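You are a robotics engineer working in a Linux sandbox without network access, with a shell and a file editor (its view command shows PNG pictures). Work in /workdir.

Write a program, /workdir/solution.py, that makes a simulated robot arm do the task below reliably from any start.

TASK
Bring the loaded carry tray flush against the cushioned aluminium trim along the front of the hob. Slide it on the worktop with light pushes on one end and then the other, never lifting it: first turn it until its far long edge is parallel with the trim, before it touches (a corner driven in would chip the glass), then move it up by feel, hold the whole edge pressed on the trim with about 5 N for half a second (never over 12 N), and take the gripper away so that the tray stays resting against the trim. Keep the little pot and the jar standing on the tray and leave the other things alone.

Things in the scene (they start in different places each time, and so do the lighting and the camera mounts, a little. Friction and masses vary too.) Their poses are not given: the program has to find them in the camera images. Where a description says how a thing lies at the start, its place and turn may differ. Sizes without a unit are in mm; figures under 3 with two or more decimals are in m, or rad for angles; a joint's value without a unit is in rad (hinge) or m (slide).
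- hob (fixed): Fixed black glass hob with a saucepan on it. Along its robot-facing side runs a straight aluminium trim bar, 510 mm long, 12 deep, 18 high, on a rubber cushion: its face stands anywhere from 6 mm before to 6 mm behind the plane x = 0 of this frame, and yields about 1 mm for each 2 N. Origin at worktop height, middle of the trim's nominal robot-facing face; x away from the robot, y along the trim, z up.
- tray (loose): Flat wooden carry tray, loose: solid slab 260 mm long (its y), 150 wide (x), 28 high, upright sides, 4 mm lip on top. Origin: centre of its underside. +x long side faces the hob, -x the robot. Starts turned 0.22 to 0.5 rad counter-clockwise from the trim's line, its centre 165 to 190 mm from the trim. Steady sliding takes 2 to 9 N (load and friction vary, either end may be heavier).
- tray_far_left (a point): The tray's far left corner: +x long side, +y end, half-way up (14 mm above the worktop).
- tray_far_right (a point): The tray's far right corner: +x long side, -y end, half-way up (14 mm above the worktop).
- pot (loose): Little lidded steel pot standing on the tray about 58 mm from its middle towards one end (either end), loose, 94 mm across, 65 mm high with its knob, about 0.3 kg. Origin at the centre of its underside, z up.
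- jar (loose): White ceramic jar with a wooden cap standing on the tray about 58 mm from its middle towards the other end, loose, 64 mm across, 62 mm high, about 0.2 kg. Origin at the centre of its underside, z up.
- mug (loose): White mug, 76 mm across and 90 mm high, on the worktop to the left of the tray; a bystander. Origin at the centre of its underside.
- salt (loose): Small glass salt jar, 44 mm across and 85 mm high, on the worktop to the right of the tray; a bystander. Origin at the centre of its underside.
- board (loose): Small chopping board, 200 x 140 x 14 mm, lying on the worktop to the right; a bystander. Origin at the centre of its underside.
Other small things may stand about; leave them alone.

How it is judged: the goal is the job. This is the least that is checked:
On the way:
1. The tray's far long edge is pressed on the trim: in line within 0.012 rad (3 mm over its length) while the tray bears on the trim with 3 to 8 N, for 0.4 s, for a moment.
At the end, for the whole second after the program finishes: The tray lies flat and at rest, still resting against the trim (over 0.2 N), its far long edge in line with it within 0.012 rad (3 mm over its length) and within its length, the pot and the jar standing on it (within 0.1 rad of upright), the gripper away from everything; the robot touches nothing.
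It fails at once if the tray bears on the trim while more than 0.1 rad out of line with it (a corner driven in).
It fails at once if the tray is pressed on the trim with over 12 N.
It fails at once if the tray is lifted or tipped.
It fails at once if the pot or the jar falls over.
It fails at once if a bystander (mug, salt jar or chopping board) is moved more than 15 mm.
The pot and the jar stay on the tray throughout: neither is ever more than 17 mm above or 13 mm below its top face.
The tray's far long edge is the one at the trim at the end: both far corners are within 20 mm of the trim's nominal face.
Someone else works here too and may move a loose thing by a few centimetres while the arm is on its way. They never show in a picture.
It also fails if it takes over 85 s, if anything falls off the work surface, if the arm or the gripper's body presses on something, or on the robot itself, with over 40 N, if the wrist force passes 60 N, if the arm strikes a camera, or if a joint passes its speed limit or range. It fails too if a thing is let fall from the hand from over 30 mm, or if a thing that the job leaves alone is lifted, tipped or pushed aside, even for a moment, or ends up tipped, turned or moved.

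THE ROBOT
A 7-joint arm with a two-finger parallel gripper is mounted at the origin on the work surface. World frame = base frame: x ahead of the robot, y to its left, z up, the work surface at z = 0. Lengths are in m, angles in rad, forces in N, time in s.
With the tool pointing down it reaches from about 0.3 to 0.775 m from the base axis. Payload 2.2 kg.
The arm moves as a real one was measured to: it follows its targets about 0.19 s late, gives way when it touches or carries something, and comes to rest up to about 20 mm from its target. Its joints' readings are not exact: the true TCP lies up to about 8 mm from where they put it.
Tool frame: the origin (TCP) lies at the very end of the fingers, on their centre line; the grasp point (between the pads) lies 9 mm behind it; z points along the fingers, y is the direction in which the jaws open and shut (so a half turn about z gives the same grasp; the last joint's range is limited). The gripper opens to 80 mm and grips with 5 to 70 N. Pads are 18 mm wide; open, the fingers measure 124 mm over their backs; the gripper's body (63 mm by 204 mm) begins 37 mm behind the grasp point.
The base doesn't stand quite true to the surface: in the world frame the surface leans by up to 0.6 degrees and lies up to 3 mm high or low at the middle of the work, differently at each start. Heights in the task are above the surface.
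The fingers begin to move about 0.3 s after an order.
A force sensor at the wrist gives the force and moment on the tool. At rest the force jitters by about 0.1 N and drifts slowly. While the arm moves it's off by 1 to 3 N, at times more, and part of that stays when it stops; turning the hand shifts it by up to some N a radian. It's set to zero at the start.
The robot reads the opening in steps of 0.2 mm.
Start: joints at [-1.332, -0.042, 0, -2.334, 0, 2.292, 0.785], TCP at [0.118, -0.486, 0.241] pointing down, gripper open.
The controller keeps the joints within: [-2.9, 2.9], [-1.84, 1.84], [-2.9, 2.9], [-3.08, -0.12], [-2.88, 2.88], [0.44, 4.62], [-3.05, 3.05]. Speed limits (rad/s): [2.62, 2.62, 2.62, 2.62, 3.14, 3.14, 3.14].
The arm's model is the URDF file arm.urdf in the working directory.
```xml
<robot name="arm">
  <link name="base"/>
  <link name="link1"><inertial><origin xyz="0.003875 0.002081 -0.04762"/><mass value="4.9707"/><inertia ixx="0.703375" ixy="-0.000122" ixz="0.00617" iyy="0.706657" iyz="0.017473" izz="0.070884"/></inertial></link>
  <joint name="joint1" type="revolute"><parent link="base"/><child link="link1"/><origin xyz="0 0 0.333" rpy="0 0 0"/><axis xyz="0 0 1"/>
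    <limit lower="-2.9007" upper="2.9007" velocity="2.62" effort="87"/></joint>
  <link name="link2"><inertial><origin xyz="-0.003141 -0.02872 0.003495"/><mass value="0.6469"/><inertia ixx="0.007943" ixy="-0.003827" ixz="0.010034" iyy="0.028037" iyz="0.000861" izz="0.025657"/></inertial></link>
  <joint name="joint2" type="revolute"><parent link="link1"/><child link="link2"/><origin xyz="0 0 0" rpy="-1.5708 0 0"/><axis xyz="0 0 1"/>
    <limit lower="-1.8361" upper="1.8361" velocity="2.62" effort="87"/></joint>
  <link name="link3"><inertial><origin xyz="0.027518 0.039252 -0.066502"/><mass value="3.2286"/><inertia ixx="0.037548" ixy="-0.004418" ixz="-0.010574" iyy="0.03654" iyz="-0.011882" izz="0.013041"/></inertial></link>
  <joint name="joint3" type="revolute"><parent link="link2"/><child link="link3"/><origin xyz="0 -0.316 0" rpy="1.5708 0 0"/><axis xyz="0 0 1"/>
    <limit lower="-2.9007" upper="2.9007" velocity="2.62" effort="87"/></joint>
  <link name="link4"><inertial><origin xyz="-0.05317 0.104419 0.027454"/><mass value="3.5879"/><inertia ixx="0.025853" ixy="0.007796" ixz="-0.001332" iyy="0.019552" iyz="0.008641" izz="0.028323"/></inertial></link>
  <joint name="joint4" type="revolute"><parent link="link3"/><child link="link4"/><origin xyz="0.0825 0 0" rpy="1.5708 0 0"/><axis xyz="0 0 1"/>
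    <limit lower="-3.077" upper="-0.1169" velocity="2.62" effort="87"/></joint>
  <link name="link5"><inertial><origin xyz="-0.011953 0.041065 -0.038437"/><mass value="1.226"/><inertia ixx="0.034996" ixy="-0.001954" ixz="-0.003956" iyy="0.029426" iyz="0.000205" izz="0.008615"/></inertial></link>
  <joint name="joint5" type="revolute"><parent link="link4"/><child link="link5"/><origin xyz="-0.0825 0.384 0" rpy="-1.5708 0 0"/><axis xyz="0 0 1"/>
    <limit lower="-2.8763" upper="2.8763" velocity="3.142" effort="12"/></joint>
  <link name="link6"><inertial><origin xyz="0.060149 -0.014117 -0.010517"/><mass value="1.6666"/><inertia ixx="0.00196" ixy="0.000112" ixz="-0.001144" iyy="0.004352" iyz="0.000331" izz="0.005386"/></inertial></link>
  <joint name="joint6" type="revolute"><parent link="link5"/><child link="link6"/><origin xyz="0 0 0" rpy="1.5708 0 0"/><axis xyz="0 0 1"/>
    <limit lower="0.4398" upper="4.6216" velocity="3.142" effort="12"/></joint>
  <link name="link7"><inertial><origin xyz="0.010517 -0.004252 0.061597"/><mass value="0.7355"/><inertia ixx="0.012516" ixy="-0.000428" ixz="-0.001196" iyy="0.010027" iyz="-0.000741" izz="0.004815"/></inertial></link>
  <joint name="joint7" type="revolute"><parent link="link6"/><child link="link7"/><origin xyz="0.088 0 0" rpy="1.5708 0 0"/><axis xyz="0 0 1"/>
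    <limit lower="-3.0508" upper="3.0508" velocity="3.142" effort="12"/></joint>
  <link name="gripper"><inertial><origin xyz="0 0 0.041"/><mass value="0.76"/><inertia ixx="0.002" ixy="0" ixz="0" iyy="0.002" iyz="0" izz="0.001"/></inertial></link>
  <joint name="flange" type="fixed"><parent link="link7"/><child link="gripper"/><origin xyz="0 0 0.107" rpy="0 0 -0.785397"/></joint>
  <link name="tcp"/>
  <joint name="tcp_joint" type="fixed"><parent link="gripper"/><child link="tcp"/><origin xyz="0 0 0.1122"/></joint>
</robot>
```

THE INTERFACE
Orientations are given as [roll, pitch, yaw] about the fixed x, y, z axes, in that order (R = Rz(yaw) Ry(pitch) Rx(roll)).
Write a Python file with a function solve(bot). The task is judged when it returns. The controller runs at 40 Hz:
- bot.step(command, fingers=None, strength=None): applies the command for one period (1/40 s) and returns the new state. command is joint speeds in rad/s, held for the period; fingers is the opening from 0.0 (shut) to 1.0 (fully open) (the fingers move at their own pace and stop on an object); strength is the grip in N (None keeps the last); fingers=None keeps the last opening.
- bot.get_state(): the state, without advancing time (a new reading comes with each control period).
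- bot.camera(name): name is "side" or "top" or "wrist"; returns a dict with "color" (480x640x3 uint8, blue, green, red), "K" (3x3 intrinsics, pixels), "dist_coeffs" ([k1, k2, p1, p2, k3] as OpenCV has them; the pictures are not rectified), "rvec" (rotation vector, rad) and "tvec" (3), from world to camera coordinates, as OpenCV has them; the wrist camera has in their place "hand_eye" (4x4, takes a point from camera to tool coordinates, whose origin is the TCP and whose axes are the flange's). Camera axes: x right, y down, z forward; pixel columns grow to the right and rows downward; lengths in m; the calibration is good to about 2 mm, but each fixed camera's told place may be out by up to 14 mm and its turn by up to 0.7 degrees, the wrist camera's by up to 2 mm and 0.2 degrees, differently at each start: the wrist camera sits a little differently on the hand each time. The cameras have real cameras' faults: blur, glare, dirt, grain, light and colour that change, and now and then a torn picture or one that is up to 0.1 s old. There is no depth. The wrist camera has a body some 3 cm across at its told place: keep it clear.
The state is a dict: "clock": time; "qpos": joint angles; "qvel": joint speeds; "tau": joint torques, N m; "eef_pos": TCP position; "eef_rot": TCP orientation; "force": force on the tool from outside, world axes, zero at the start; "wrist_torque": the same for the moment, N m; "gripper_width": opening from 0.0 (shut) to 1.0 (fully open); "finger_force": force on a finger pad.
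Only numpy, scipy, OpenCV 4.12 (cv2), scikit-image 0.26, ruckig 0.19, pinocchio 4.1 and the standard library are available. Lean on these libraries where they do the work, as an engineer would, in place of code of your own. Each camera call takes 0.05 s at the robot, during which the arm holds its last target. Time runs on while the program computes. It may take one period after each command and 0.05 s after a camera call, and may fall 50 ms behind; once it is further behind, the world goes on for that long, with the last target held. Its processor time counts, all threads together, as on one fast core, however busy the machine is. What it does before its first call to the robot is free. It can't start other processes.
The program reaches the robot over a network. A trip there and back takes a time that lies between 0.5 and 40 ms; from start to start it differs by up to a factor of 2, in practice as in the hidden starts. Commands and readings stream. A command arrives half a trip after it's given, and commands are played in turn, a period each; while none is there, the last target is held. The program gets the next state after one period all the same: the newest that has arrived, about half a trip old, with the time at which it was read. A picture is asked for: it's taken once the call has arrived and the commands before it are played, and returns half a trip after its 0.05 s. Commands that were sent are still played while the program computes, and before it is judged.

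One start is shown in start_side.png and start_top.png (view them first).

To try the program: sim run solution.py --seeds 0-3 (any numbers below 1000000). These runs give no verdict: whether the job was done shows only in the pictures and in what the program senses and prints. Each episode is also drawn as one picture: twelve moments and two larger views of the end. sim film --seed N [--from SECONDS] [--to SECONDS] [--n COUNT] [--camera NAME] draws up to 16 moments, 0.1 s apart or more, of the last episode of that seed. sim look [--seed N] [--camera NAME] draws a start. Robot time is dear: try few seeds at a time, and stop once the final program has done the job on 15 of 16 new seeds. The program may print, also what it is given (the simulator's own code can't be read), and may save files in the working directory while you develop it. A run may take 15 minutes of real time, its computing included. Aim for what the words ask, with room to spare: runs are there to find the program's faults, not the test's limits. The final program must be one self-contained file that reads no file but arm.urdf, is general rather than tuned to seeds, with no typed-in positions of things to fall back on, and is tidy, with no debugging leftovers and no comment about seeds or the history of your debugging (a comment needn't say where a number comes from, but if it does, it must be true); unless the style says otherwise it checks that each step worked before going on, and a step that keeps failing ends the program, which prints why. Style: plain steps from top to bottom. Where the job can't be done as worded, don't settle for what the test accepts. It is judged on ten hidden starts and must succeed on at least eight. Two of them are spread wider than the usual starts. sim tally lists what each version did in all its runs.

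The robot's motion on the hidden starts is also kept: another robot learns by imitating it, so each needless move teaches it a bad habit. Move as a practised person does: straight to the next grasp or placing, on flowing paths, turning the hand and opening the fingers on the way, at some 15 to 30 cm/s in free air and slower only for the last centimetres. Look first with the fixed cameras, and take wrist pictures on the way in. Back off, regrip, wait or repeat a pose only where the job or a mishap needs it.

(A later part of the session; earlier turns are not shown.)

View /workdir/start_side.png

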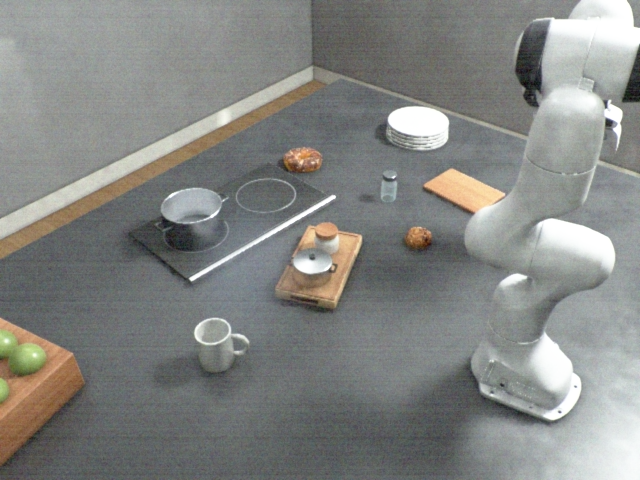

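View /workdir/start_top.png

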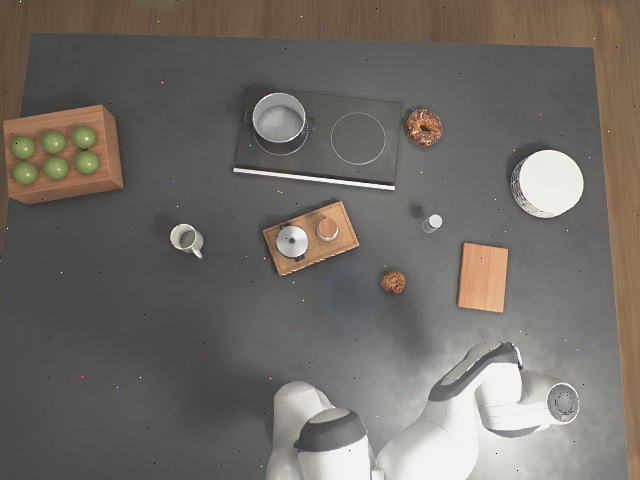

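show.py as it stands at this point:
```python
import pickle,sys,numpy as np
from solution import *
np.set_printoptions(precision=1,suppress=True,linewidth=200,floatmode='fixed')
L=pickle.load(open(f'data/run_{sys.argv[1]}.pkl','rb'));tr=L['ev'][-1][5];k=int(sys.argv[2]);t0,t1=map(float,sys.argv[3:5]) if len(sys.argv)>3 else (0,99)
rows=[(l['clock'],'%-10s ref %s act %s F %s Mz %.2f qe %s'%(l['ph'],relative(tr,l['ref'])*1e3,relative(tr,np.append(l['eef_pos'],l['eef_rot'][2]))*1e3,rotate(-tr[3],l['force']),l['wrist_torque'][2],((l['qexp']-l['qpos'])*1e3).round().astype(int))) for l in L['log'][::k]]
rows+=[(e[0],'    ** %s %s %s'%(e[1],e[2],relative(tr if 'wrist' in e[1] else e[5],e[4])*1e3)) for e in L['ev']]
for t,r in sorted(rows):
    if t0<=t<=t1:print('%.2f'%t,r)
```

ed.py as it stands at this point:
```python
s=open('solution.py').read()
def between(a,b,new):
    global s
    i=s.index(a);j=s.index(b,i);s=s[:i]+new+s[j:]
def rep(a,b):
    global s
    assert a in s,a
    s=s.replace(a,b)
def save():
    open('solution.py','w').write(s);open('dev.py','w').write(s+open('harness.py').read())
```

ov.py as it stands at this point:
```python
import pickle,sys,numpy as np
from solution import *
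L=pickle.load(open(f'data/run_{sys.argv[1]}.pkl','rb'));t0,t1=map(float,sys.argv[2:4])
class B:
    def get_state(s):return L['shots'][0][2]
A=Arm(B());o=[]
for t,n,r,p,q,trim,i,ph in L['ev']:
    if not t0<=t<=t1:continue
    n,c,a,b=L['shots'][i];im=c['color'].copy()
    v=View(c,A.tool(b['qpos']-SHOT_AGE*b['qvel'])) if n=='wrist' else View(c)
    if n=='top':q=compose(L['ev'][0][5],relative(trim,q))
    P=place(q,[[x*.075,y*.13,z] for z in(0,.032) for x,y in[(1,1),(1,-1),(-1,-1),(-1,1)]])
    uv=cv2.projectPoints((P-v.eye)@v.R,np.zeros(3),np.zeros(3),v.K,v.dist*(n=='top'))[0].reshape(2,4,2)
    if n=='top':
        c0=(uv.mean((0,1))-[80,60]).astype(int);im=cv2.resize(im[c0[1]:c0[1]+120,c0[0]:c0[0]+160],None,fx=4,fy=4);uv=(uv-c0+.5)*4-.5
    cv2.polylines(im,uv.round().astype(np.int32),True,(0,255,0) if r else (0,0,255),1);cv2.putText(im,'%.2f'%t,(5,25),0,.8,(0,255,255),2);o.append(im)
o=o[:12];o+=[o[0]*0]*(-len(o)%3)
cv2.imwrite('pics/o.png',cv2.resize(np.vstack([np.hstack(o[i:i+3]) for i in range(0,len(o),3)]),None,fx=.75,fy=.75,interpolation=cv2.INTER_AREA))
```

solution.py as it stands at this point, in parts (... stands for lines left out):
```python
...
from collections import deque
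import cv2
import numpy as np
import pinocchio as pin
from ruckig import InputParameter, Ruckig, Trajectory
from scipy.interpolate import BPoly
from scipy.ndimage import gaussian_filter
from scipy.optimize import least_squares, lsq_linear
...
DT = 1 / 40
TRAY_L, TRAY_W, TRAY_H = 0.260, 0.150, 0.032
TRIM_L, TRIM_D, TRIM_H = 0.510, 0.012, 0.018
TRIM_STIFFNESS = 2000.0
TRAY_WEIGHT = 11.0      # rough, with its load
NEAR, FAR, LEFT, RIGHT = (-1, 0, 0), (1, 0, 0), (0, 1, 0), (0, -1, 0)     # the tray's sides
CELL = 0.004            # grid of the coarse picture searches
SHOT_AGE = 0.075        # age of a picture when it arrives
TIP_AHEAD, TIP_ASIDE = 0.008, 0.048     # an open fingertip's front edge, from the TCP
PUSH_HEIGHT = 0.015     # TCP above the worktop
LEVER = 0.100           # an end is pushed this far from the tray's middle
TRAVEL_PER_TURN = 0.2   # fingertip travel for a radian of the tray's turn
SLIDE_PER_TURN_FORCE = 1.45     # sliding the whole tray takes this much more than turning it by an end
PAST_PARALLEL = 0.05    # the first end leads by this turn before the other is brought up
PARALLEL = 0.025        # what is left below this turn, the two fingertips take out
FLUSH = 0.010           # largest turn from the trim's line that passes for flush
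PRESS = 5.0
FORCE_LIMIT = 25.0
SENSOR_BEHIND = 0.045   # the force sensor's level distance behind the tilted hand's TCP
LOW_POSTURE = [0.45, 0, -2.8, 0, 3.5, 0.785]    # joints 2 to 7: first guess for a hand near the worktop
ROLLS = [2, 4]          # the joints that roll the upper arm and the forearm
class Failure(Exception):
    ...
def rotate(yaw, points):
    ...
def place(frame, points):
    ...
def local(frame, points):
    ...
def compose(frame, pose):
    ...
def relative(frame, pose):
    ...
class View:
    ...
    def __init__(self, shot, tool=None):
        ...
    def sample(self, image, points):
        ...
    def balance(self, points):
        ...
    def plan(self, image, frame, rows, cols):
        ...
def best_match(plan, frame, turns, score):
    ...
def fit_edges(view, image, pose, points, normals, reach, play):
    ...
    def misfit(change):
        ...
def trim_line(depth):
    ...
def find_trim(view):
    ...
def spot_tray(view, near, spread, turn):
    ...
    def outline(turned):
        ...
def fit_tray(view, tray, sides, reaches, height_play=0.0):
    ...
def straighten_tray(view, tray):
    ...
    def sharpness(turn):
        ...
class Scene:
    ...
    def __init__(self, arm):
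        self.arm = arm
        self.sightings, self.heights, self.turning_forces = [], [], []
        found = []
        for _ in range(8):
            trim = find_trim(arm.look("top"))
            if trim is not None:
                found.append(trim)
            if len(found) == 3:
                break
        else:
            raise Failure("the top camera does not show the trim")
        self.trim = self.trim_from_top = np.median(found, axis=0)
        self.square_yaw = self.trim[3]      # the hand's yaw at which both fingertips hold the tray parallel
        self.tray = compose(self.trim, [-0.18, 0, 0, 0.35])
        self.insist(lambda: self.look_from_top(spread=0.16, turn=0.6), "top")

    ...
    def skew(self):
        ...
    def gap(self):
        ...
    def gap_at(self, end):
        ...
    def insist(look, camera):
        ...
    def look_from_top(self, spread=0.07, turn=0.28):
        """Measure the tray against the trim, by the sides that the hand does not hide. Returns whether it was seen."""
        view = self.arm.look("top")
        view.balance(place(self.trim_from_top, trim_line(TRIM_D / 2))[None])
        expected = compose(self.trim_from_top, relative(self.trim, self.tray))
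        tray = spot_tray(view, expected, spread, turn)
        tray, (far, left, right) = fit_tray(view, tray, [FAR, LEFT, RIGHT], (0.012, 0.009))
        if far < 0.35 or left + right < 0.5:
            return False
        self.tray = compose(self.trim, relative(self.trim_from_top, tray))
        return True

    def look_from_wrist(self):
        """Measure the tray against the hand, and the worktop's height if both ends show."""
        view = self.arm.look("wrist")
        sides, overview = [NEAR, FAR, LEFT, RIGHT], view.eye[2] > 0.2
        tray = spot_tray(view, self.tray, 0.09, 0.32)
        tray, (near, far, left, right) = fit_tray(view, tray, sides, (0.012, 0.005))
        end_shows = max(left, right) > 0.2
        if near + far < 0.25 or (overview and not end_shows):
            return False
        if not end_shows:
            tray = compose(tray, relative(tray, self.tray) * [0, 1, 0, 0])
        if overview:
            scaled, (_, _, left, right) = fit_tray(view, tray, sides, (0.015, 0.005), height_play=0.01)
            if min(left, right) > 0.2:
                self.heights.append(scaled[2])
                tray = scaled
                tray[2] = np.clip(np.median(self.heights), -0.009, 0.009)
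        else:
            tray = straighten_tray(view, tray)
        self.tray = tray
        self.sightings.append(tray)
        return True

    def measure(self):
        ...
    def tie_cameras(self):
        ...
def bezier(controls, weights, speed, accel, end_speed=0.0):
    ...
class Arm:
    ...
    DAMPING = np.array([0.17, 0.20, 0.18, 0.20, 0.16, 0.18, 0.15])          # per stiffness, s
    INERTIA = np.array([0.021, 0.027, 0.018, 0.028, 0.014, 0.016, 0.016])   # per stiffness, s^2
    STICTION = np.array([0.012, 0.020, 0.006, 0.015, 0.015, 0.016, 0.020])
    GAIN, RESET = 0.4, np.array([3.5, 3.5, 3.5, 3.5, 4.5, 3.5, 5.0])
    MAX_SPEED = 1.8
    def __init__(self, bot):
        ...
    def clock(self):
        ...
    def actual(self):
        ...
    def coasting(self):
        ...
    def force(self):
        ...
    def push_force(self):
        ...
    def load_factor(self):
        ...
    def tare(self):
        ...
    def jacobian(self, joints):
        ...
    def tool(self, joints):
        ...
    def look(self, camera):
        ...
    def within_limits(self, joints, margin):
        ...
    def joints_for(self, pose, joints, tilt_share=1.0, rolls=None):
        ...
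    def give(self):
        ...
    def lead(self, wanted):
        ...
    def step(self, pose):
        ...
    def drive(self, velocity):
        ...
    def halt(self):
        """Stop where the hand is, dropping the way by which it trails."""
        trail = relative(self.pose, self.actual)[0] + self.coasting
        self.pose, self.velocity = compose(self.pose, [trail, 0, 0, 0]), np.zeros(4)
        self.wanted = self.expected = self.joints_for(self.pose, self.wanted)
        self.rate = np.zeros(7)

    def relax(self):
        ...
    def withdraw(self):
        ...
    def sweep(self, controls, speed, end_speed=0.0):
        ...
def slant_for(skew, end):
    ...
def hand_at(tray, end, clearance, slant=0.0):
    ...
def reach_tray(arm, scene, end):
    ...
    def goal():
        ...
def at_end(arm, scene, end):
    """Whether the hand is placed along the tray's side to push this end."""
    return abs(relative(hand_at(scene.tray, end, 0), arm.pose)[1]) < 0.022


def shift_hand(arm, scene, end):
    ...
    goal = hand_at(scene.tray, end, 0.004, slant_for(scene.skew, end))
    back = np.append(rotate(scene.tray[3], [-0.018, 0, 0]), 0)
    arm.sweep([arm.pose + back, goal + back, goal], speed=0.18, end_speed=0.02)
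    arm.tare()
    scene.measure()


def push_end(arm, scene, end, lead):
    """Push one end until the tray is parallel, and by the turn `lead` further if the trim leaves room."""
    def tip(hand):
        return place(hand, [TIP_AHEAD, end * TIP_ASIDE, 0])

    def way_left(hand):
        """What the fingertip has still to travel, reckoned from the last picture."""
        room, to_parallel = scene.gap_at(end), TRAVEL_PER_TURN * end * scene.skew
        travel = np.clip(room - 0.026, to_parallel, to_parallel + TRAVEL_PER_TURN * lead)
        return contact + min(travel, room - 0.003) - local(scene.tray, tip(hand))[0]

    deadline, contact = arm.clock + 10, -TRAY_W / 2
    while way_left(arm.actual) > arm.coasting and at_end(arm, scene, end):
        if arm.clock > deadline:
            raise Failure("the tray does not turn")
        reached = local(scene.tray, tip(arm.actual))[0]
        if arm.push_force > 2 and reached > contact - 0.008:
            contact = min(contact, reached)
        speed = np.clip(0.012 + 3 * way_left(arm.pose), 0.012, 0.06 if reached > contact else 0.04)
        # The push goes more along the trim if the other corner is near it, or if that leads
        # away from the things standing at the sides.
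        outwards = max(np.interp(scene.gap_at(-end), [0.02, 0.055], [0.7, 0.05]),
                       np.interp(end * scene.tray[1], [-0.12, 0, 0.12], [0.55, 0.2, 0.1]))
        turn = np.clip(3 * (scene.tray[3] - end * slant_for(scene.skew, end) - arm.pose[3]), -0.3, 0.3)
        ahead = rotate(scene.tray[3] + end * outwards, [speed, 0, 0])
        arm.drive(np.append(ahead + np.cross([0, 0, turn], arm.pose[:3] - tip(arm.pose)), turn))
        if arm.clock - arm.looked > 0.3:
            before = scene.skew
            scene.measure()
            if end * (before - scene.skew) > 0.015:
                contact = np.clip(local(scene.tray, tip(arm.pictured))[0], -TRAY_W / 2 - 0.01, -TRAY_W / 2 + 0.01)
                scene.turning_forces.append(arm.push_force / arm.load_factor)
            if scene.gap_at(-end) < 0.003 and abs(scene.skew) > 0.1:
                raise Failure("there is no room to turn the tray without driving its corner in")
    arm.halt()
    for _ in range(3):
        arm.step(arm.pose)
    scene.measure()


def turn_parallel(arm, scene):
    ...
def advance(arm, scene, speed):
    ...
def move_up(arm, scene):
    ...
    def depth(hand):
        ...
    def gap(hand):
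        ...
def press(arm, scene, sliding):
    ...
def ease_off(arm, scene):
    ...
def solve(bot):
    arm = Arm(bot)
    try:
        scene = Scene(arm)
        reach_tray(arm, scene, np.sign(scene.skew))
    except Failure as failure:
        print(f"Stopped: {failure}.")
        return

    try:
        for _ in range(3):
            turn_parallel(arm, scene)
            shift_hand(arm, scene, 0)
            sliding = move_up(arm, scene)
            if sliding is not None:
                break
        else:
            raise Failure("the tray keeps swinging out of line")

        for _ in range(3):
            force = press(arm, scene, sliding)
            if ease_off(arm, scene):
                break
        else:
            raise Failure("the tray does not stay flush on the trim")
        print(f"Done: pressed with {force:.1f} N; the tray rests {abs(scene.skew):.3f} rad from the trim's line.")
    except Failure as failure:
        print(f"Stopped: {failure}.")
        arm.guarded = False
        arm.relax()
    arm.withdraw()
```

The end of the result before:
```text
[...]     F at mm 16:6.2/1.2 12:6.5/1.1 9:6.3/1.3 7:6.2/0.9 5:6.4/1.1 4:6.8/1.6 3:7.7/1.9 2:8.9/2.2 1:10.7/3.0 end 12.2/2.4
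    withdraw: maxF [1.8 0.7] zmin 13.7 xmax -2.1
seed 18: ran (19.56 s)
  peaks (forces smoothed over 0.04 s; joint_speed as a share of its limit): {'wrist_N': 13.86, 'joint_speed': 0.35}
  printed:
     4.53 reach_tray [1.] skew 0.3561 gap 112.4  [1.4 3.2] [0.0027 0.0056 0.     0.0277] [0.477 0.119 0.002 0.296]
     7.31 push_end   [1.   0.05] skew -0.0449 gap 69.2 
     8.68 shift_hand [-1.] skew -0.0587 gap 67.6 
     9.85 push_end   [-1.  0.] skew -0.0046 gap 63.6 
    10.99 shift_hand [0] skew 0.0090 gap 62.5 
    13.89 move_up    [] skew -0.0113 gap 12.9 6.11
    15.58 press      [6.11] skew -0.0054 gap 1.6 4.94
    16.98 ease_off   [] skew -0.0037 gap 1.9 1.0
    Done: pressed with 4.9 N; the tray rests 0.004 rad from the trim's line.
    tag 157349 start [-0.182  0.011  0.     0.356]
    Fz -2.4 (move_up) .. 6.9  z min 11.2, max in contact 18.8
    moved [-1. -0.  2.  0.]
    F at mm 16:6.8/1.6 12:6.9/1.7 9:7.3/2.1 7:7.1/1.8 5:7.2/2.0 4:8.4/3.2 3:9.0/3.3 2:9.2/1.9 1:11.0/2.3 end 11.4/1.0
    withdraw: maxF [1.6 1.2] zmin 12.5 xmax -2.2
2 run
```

```bash
cd /workdir; python3 show.py 483781 4 4.2 6.6 | cut -c1-125; cat > e12.py <<'E'
from ed import *
rep("end, 0), arm.pose)[1]) < 0.022","end, 0), arm.actual)[1]) < 0.024")
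rep("        turn = np.clip(3 * (scene.tray","        outwards -= 30 * max(end * local(scene.tray, tip(arm.actual))[1] - LEVER - 0.006, 0)   # keeps off the corner\n        turn = np.clip(3 * (scene.tray")
rep("""            if ease_off(arm, scene):
                break
        else:
            raise Failure("the tray does not stay flush on the trim")
""","""            if ease_off(arm, scene):
                break
            if attempt == 2:
                raise Failure("the tray does not stay flush on the trim")
            arm.halt()
            shift_hand(arm, scene, 0)
""")
rep("        for _ in range(3):\n            force = press","        for attempt in range(3):\n            force = press")
rep("        self.rate = np.zeros(7)\n","        self.rate, self.yielding = np.zeros(7), False\n")
save()
E
python3 e12.py; cp dev.py dev2.py; cat >> dev2.py <<'E'
_e=ease_off;_c=[]
def ease_off(a,s):
    _c.append(1);return _e(a,s) and len(_c)>1
E
sim run dev2.py --seeds 9,17 | grep -v drawn
```

```text
4.21     ** look_from_wrist True [-170.5   34.0    1.7  227.2]
4.27     ** look_from_top True [-170.5   34.1    1.7  225.3]
4.37 push_end   ref [-288.7   64.6   16.7   19.7] act [-290.0   61.9   11.0   18.9] F [-0.4  0.5 -0.0] Mz -0.02 qe [  4 -15  
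4.47 push_end   ref [-285.9   67.0   16.7   21.8] act [-289.4   63.1   11.2   21.2] F [-0.5  0.6 -0.2] Mz -0.01 qe [  4 -15  
4.57 push_end   ref [-283.0   69.6   16.7   23.6] act [-288.0   65.1   11.7   23.7] F [-0.6  0.3  0.1] Mz 0.00 qe [  7 -17  -
4.66     ** look_from_top True [-170.5   34.2    1.7  225.8]
4.73 push_end   ref [-280.0   72.3   16.7   25.0] act [-283.7   68.6   12.5   10.1] F [-0.2 -0.3 -0.4] Mz -0.00 qe [  4 -18  
4.83 push_end   ref [-277.0   75.0   16.7   26.0] act [-281.1   71.1   12.9    9.9] F [-0.3  0.4 -0.3] Mz -0.01 qe [  1 -17  
4.93 push_end   ref [-274.0   77.6   16.7   26.7] act [-278.6   73.4   13.5   14.3] F [-0.6  0.4 -0.0] Mz 0.00 qe [  1 -15  -
5.02     ** look_from_top True [-170.5   34.2    1.7  225.0]
5.09 push_end   ref [-271.0   80.3   16.7   27.1] act [-275.6   76.4   14.0   17.1] F [-2.2 -1.9  0.1] Mz -0.04 qe [  1 -12  
5.19 push_end   ref [-267.7   83.3   16.7   27.3] act [-275.2   76.9   14.0   15.7] F [-3.2 -2.1  0.1] Mz -0.05 qe [ 5 -9  2 
5.29 push_end   ref [-263.6   87.0   16.7   27.4] act [-273.8   78.3   14.3   17.8] F [-2.6 -2.0 -1.4] Mz -0.04 qe [ 7 -7  3 
5.41     ** look_from_top True [-169.2   35.4    1.7  196.2]
5.46 push_end   ref [-259.3   91.0   16.7   26.2] act [-267.2   85.2   15.7   27.3] F [-1.8 -1.7 -1.2] Mz -0.00 qe [-3 -1  3 
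5.56 push_end   ref [-256.5   93.9   16.7   23.1] act [-263.0   90.2   16.6   32.5] F [-2.3 -1.1 -1.4] Mz 0.02 qe [11  8  6 1
5.67     ** look_from_top True [-165.6   38.3    1.7  118.9]
5.72 push_end   ref [-255.8   94.6   16.7   18.9] act [-257.1   96.1   17.9   25.7] F [-1.9 -1.6 -1.4] Mz 0.03 qe [-10   7   
5.83 push_end   ref [-252.6   97.5   16.7    3.9] act [-255.2   97.8   17.9   22.4] F [-3.0 -0.8 -0.1] Mz 0.08 qe [-15   5   
5.92 push_end   ref [-249.1  100.6   16.7  -10.9] act [-254.9   97.9   17.6   16.3] F [-6.2  0.4  2.7] Mz 0.30 qe [-10   3   
6.07     ** look_from_top True [-162.5   39.5    1.7   72.9]
6.09 push_end   ref [-246.1  103.2   16.7  -22.9] act [-252.8   99.9   17.9   -9.1] F [-2.8 -0.2 -1.7] Mz 0.07 qe [ 1  7 -3  
6.19 push_end   ref [-244.4  104.9   16.7  -35.5] act [-249.6  102.2   18.0  -20.4] F [-2.8  0.1 -1.7] Mz 0.05 qe [ 1  7 -3  
6.29 push_end   ref [-242.6  105.7   16.7  -43.8] act [-246.5  104.4   17.5  -32.2] F [-4.5 -0.8  1.9] Mz 0.10 qe [18  7 -4  
6.40     ** look_from_top True [-158.2   40.7    1.7    9.7]
6.45 shift_hand ref [-242.6  105.7   16.7  -43.8] act [-243.5  106.7   17.7  -52.5] F [-3.1 -0.4 -1.6] Mz 0.04 qe [-1  3 -4  
6.55 shift_hand ref [-243.6  105.7   16.7  -43.7] act [-241.3  108.1   17.9  -55.6] F [-2.5 -0.0 -0.3] Mz 0.02 qe [ -7   1  -
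seed 9: ran (22.75 s, 0.05 s of it while the program computed)
  peaks (forces smoothed over 0.04 s; joint_speed as a share of its limit): {'wrist_N': 14.22, 'joint_speed': 0.35}
  printed:
     4.17 reach_tray [1.] skew 0.2264 gap 97.5  [1.6] [-0.0061 -0.0006  0.      0.032 ] [ 0.477 -0.096  0.002  0.31 ]
     6.42 push_end   [1.   0.05] skew -0.0381 gap 76.8 
     7.83 shift_hand [-1.] skew -0.0452 gap 76.3 
     8.64 push_end   [-1.  0.] skew -0.0014 gap 72.4 
     9.72 shift_hand [0] skew 0.0014 gap 71.8 
    12.63 move_up    [] skew -0.0035 gap 14.1 5.7
    14.62 press      [5.7] skew -0.0053 gap -1.5 5.07
    15.93 ease_off   [] skew -0.0023 gap -1.6 1.0
    16.73 shift_hand [0] skew -0.0024 gap -1.5 
    18.78 press      [5.7] skew -0.0047 gap -1.3 5.3
    20.12 ease_off   [] skew -0.0020 gap -1.5 1.0
    Done: pressed with 5.3 N; the tray rests 0.002 rad from the trim's line.
    tag 483781 start [-0.17   0.034  0.     0.226]
    Fz -3.0 (move_up) .. 8.2  z min 10.2, max in contact 18.0
    moved [-0.  0.  2.  0.]
    F at mm 16:6.0/0.1 12:5.6/0.2 9:3.5/-0.4 7:4.0/-0.2 5:4.8/-0.1 4:5.3/-0.0 3:5.6/0.4 2:7.0/0.9 1:5.8/1.1 end 12.1/1.9
    withdraw: maxF [1.7 1. ] zmin 11.3 xmax -2.2
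seed 17: ran (23.07 s)
  peaks (forces smoothed over 0.04 s; joint_speed as a share of its limit): {'wrist_N': 11.55, 'joint_speed': 0.38}
  printed:
     4.07 reach_tray [1.] skew 0.4300 gap 109.0  [3.6] [ 0.0228 -0.0093  0.      0.0244] [ 0.453 -0.095  0.004  0.423]
     7.02 push_end   [1.   0.05] skew -0.0434 gap 69.6 
     8.43 shift_hand [-1.] skew -0.0554 gap 68.6 
     9.33 push_end   [-1.  0.] skew 0.0032 gap 62.3 
    10.42 shift_hand [0] skew 0.0125 gap 61.1 
    13.32 move_up    [] skew 0.0005 gap 11.1 4.96
    14.93 press      [4.96] skew -0.0007 gap 0.7 4.95
    16.12 ease_off   [] skew -0.0004 gap 1.0 1.0
    16.93 shift_hand [0] skew -0.0009 gap 0.9 
    19.37 press      [4.96] skew -0.0019 gap 0.1 4.61
    20.48 ease_off   [] skew 0.0018 gap 0.1 1.0
    Done: pressed with 4.6 N; the tray rests 0.002 rad from the trim's line.
    tag 687263 start [-0.177 -0.009  0.     0.43 ]
    Fz -1.4 (push_end) .. 4.9  z min 11.5, max in contact 20.1
    moved [-1.  0.  4.  0.]
    F at mm 16:5.2/0.4 12:3.3/0.8 9:4.7/1.4 7:5.1/1.5 5:4.2/0.3 4:3.7/0.2 3:4.1/0.6 2:3.9/0.9 1:8.9/2.7 end 10.1/0.7
    withdraw: maxF [1.3 0.9] zmin 13.0 xmax -2.7
2 run
```

```bash
cd /workdir; python3 show.py 483781 100 0 4.3; python3 ov.py 483781 2.1 4.12
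```

View /workdir/pics/o.png

```text
0.24     ** look_from_top True [-170.2   34.0    0.0  225.9]
0.27 reach_tray ref [ -560.5  -323.5   237.5 -1415.0] act [ -560.5  -323.4   237.4 -1415.1] F [-0.0 -0.1  0.0] Mz -0.00 qe [0 0 0 0 0 0 0]
2.20     ** look_from_wrist True [-180.2   23.7    0.0  201.8]
2.48     ** look_from_wrist True [-174.3   26.1    0.0  208.4]
2.77     ** look_from_wrist True [-173.4   26.5    0.0  213.5]
2.95 reach_tray ref [-293.2   46.7  120.1  -12.9] act [-290.8   37.2  158.6  -33.7] F [0.1 0.9 0.3] Mz 0.02 qe [-14   3   0  32  -2  -8   7]
3.07     ** look_from_wrist True [-171.9   31.9    1.6  223.9]
3.36     ** look_from_wrist True [-172.4   33.9    1.6  224.4]
3.64     ** look_from_wrist True [-170.6   34.3    1.6  226.4]
4.11     ** look_from_wrist True [-170.6   34.3    1.6  226.9]
4.17     ** look_from_top True [-170.6   34.3    1.6  226.4]
```

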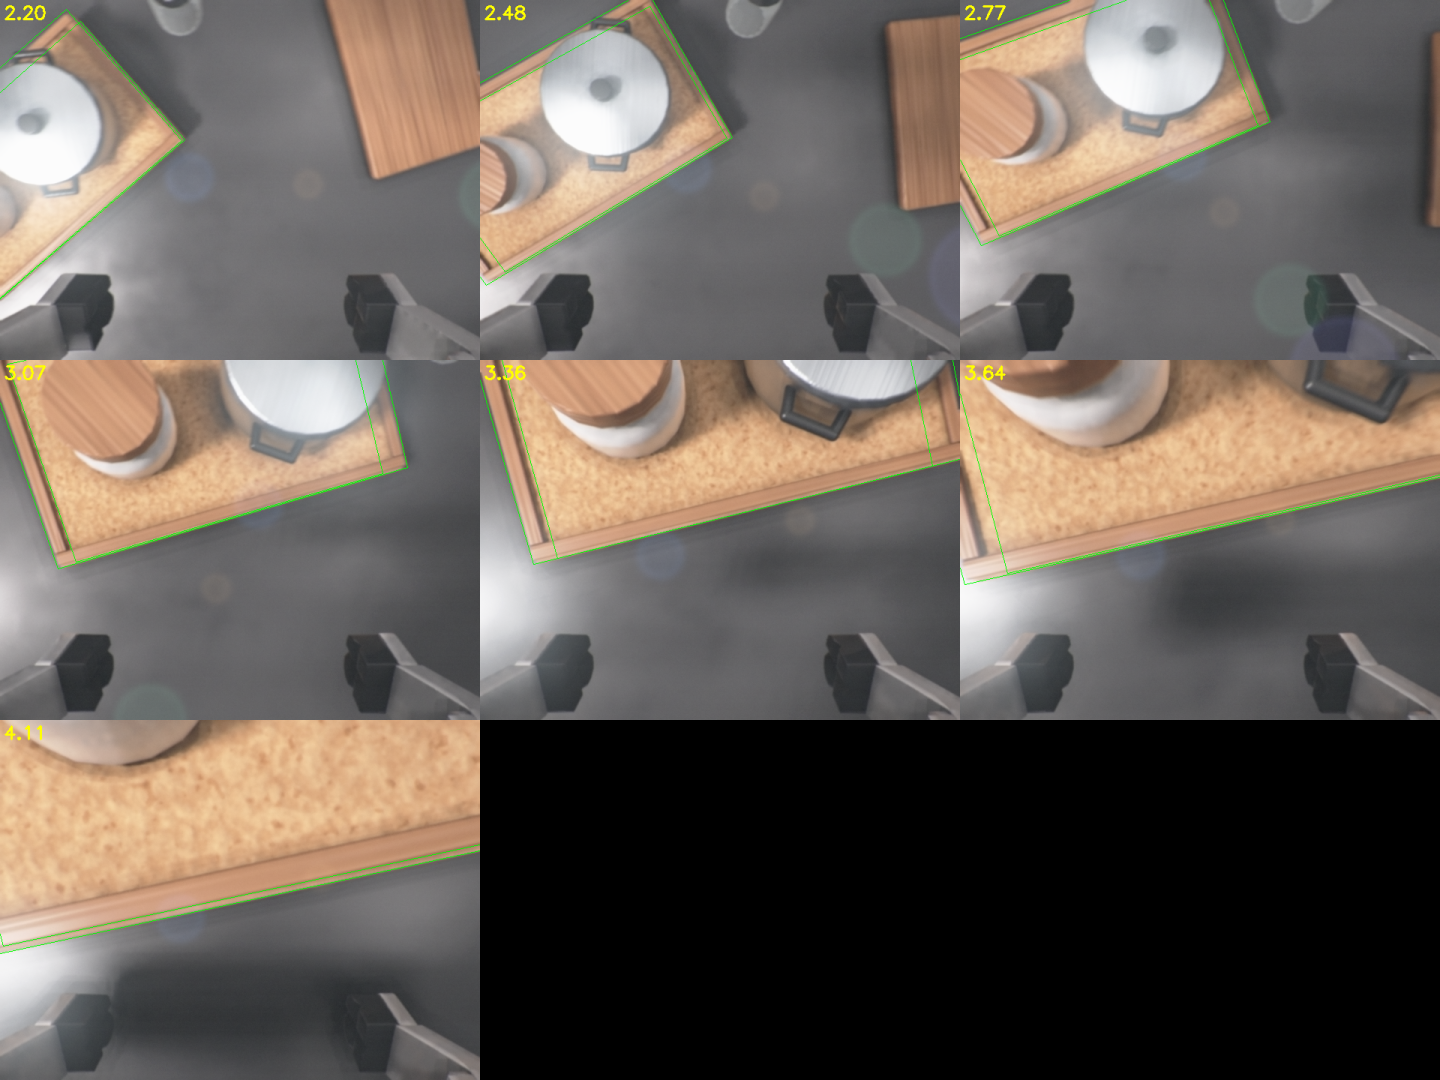

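```bash
cd /workdir; cat > e13.py <<'E'
from ed import *
rep("""        if not end_shows:
            tray = compose(tray, relative(tray, self.tray) * [0, 1, 0, 0])
""","")
rep("            tray = straighten_tray(view, tray)\n","""            # From close by, an end is out of view or hard to tell from its lip: only a clear move counts.
            aside = relative(tray, self.tray)[1]
            if not end_shows or abs(aside) < 0.015:
                tray = compose(tray, [0, aside, 0, 0])
            tray = straighten_tray(view, tray)
""")
between("        # The push goes more along","        turn = np.clip(3","        outwards = push_angle(scene, end, aside) if reached > contact - 0.002 else 0\n")
rep("        reached = local(scene.tray, tip(arm.actual))[0]\n","        reached, aside, _ = local(scene.tray, tip(arm.actual))\n")
rep("def push_end",'''def push_angle(scene, end, aside):
    """How far a push at `aside` from the tray's middle is aimed outwards, along the trim."""
    off_trim = np.interp(scene.gap_at(-end), [0.02, 0.055], [0.7, 0.05])
    off_bystanders = np.interp(end * scene.tray[1], [-0.12, 0, 0.12], [0.55, 0.2, 0.1])
    off_corner = 30 * max(end * aside - LEVER - 0.006, 0)
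    return max(off_trim, off_bystanders) - off_corner


def push_end''')
rep('''"""Measure the tray against the trim, by the sides that the hand does not hide. Returns whether it was seen."""''','''"""Measure the tray against the trim by the sides the hand leaves in view. Returns whether it shows."""''')
rep("        self.tray = compose(self.trim, [-0.18, 0, 0, 0.35])\n","        self.tray = compose(self.trim, [-0.18, 0, 0, 0.35])     # middle of the first, wide search\n")
save()
E
python3 e13.py; tail -42 solution.py; sim run solution.py --seeds 100 | tee o.txt; grep -q Done o.txt && sim run solution.py --seeds 101-107
```

```text
    pressed_gap = scene.gap
    arm.relax()
    for _ in range(2):
        scene.measure()
        if abs(scene.skew) < FLUSH and scene.gap - pressed_gap < PRESS / TRIM_STIFFNESS:
            return True
    return False


def solve(bot):
    arm = Arm(bot)
    try:
        scene = Scene(arm)
        reach_tray(arm, scene, np.sign(scene.skew))
    except Failure as failure:
        print(f"Stopped: {failure}.")
        return

    try:
        for _ in range(3):
            turn_parallel(arm, scene)
            shift_hand(arm, scene, 0)
            sliding = move_up(arm, scene)
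            if sliding is not None:
                break
        else:
            raise Failure("the tray keeps swinging out of line")

        for attempt in range(3):
            force = press(arm, scene, sliding)
            if ease_off(arm, scene):
                break
            if attempt == 2:
                raise Failure("the tray does not stay flush on the trim")
            arm.halt()
            shift_hand(arm, scene, 0)
        print(f"Done: pressed with {force:.1f} N; the tray rests {abs(scene.skew):.3f} rad from the trim's line.")
    except Failure as failure:
        print(f"Stopped: {failure}.")
        arm.guarded = False
        arm.relax()
    arm.withdraw()
seed 100: ran (19.37 s)
  peaks (forces smoothed over 0.04 s; joint_speed as a share of its limit): {'wrist_N': 12.67, 'joint_speed': 0.33}
  printed:
    Done: pressed with 5.3 N; the tray rests 0.003 rad from the trim's line.
seed 100 drawn, picture: /workdir/pics/film_53_100.png
1 run
seed 101: ran (28.44 s)
  peaks (forces smoothed over 0.04 s; joint_speed as a share of its limit): {'wrist_N': 13.52, 'joint_speed': 0.33}
  printed:
    Stopped: the tray does not stay flush on the trim.
seed 102: ran (19.59 s)
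  peaks (forces smoothed over 0.04 s; joint_speed as a share of its limit): {'wrist_N': 11.79, 'joint_speed': 0.35}
  printed:
    Done: pressed with 4.7 N; the tray rests 0.006 rad from the trim's line.
seed 103: ran (19.43 s, 0.05 s of it while the program computed)
  peaks (forces smoothed over 0.04 s; joint_speed as a share of its limit): {'wrist_N': 11.05, 'joint_speed': 0.36}
  printed:
    Done: pressed with 5.0 N; the tray rests 0.002 rad from the trim's line.
seed 104: ran (19.62 s, 0.1 s of it while the program computed)
  peaks (forces smoothed over 0.04 s; joint_speed as a share of its limit): {'wrist_N': 11.29, 'joint_speed': 0.34}
  printed:
    Done: pressed with 4.9 N; the tray rests 0.002 rad from the trim's line.
seed 105: ran (28.27 s)
  peaks (forces smoothed over 0.04 s; joint_speed as a share of its limit): {'wrist_N': 12.69, 'joint_speed': 0.34}
  printed:
    Stopped: the tray does not stay flush on the trim.
seed 106: ran (18.87 s, 0.06 s of it while the program computed)
  peaks (forces smoothed over 0.04 s; joint_speed as a share of its limit): {'wrist_N': 10.6, 'joint_speed': 0.34}
  printed:
    Done: pressed with 4.7 N; the tray rests 0.000 rad from the trim's line.
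seed 107: ran (18.39 s)
  peaks (forces smoothed over 0.04 s; joint_speed as a share of its limit): {'wrist_N': 9.93, 'joint_speed': 0.35}
  printed:
    Done: pressed with 5.1 N; the tray rests 0.004 rad from the trim's line.
seed 101 drawn, picture: /workdir/pics/film_60_101.png
seed 102 drawn, picture: /workdir/pics/film_60_102.png
seed 103 drawn, picture: /workdir/pics/film_60_103.png
seed 104 drawn, picture: /workdir/pics/film_60_104.png
seed 105 drawn, picture: /workdir/pics/film_60_105.png
seed 106 drawn, picture: /workdir/pics/film_60_106.png
seed 107 drawn, picture: /workdir/pics/film_60_107.png
7 run
```

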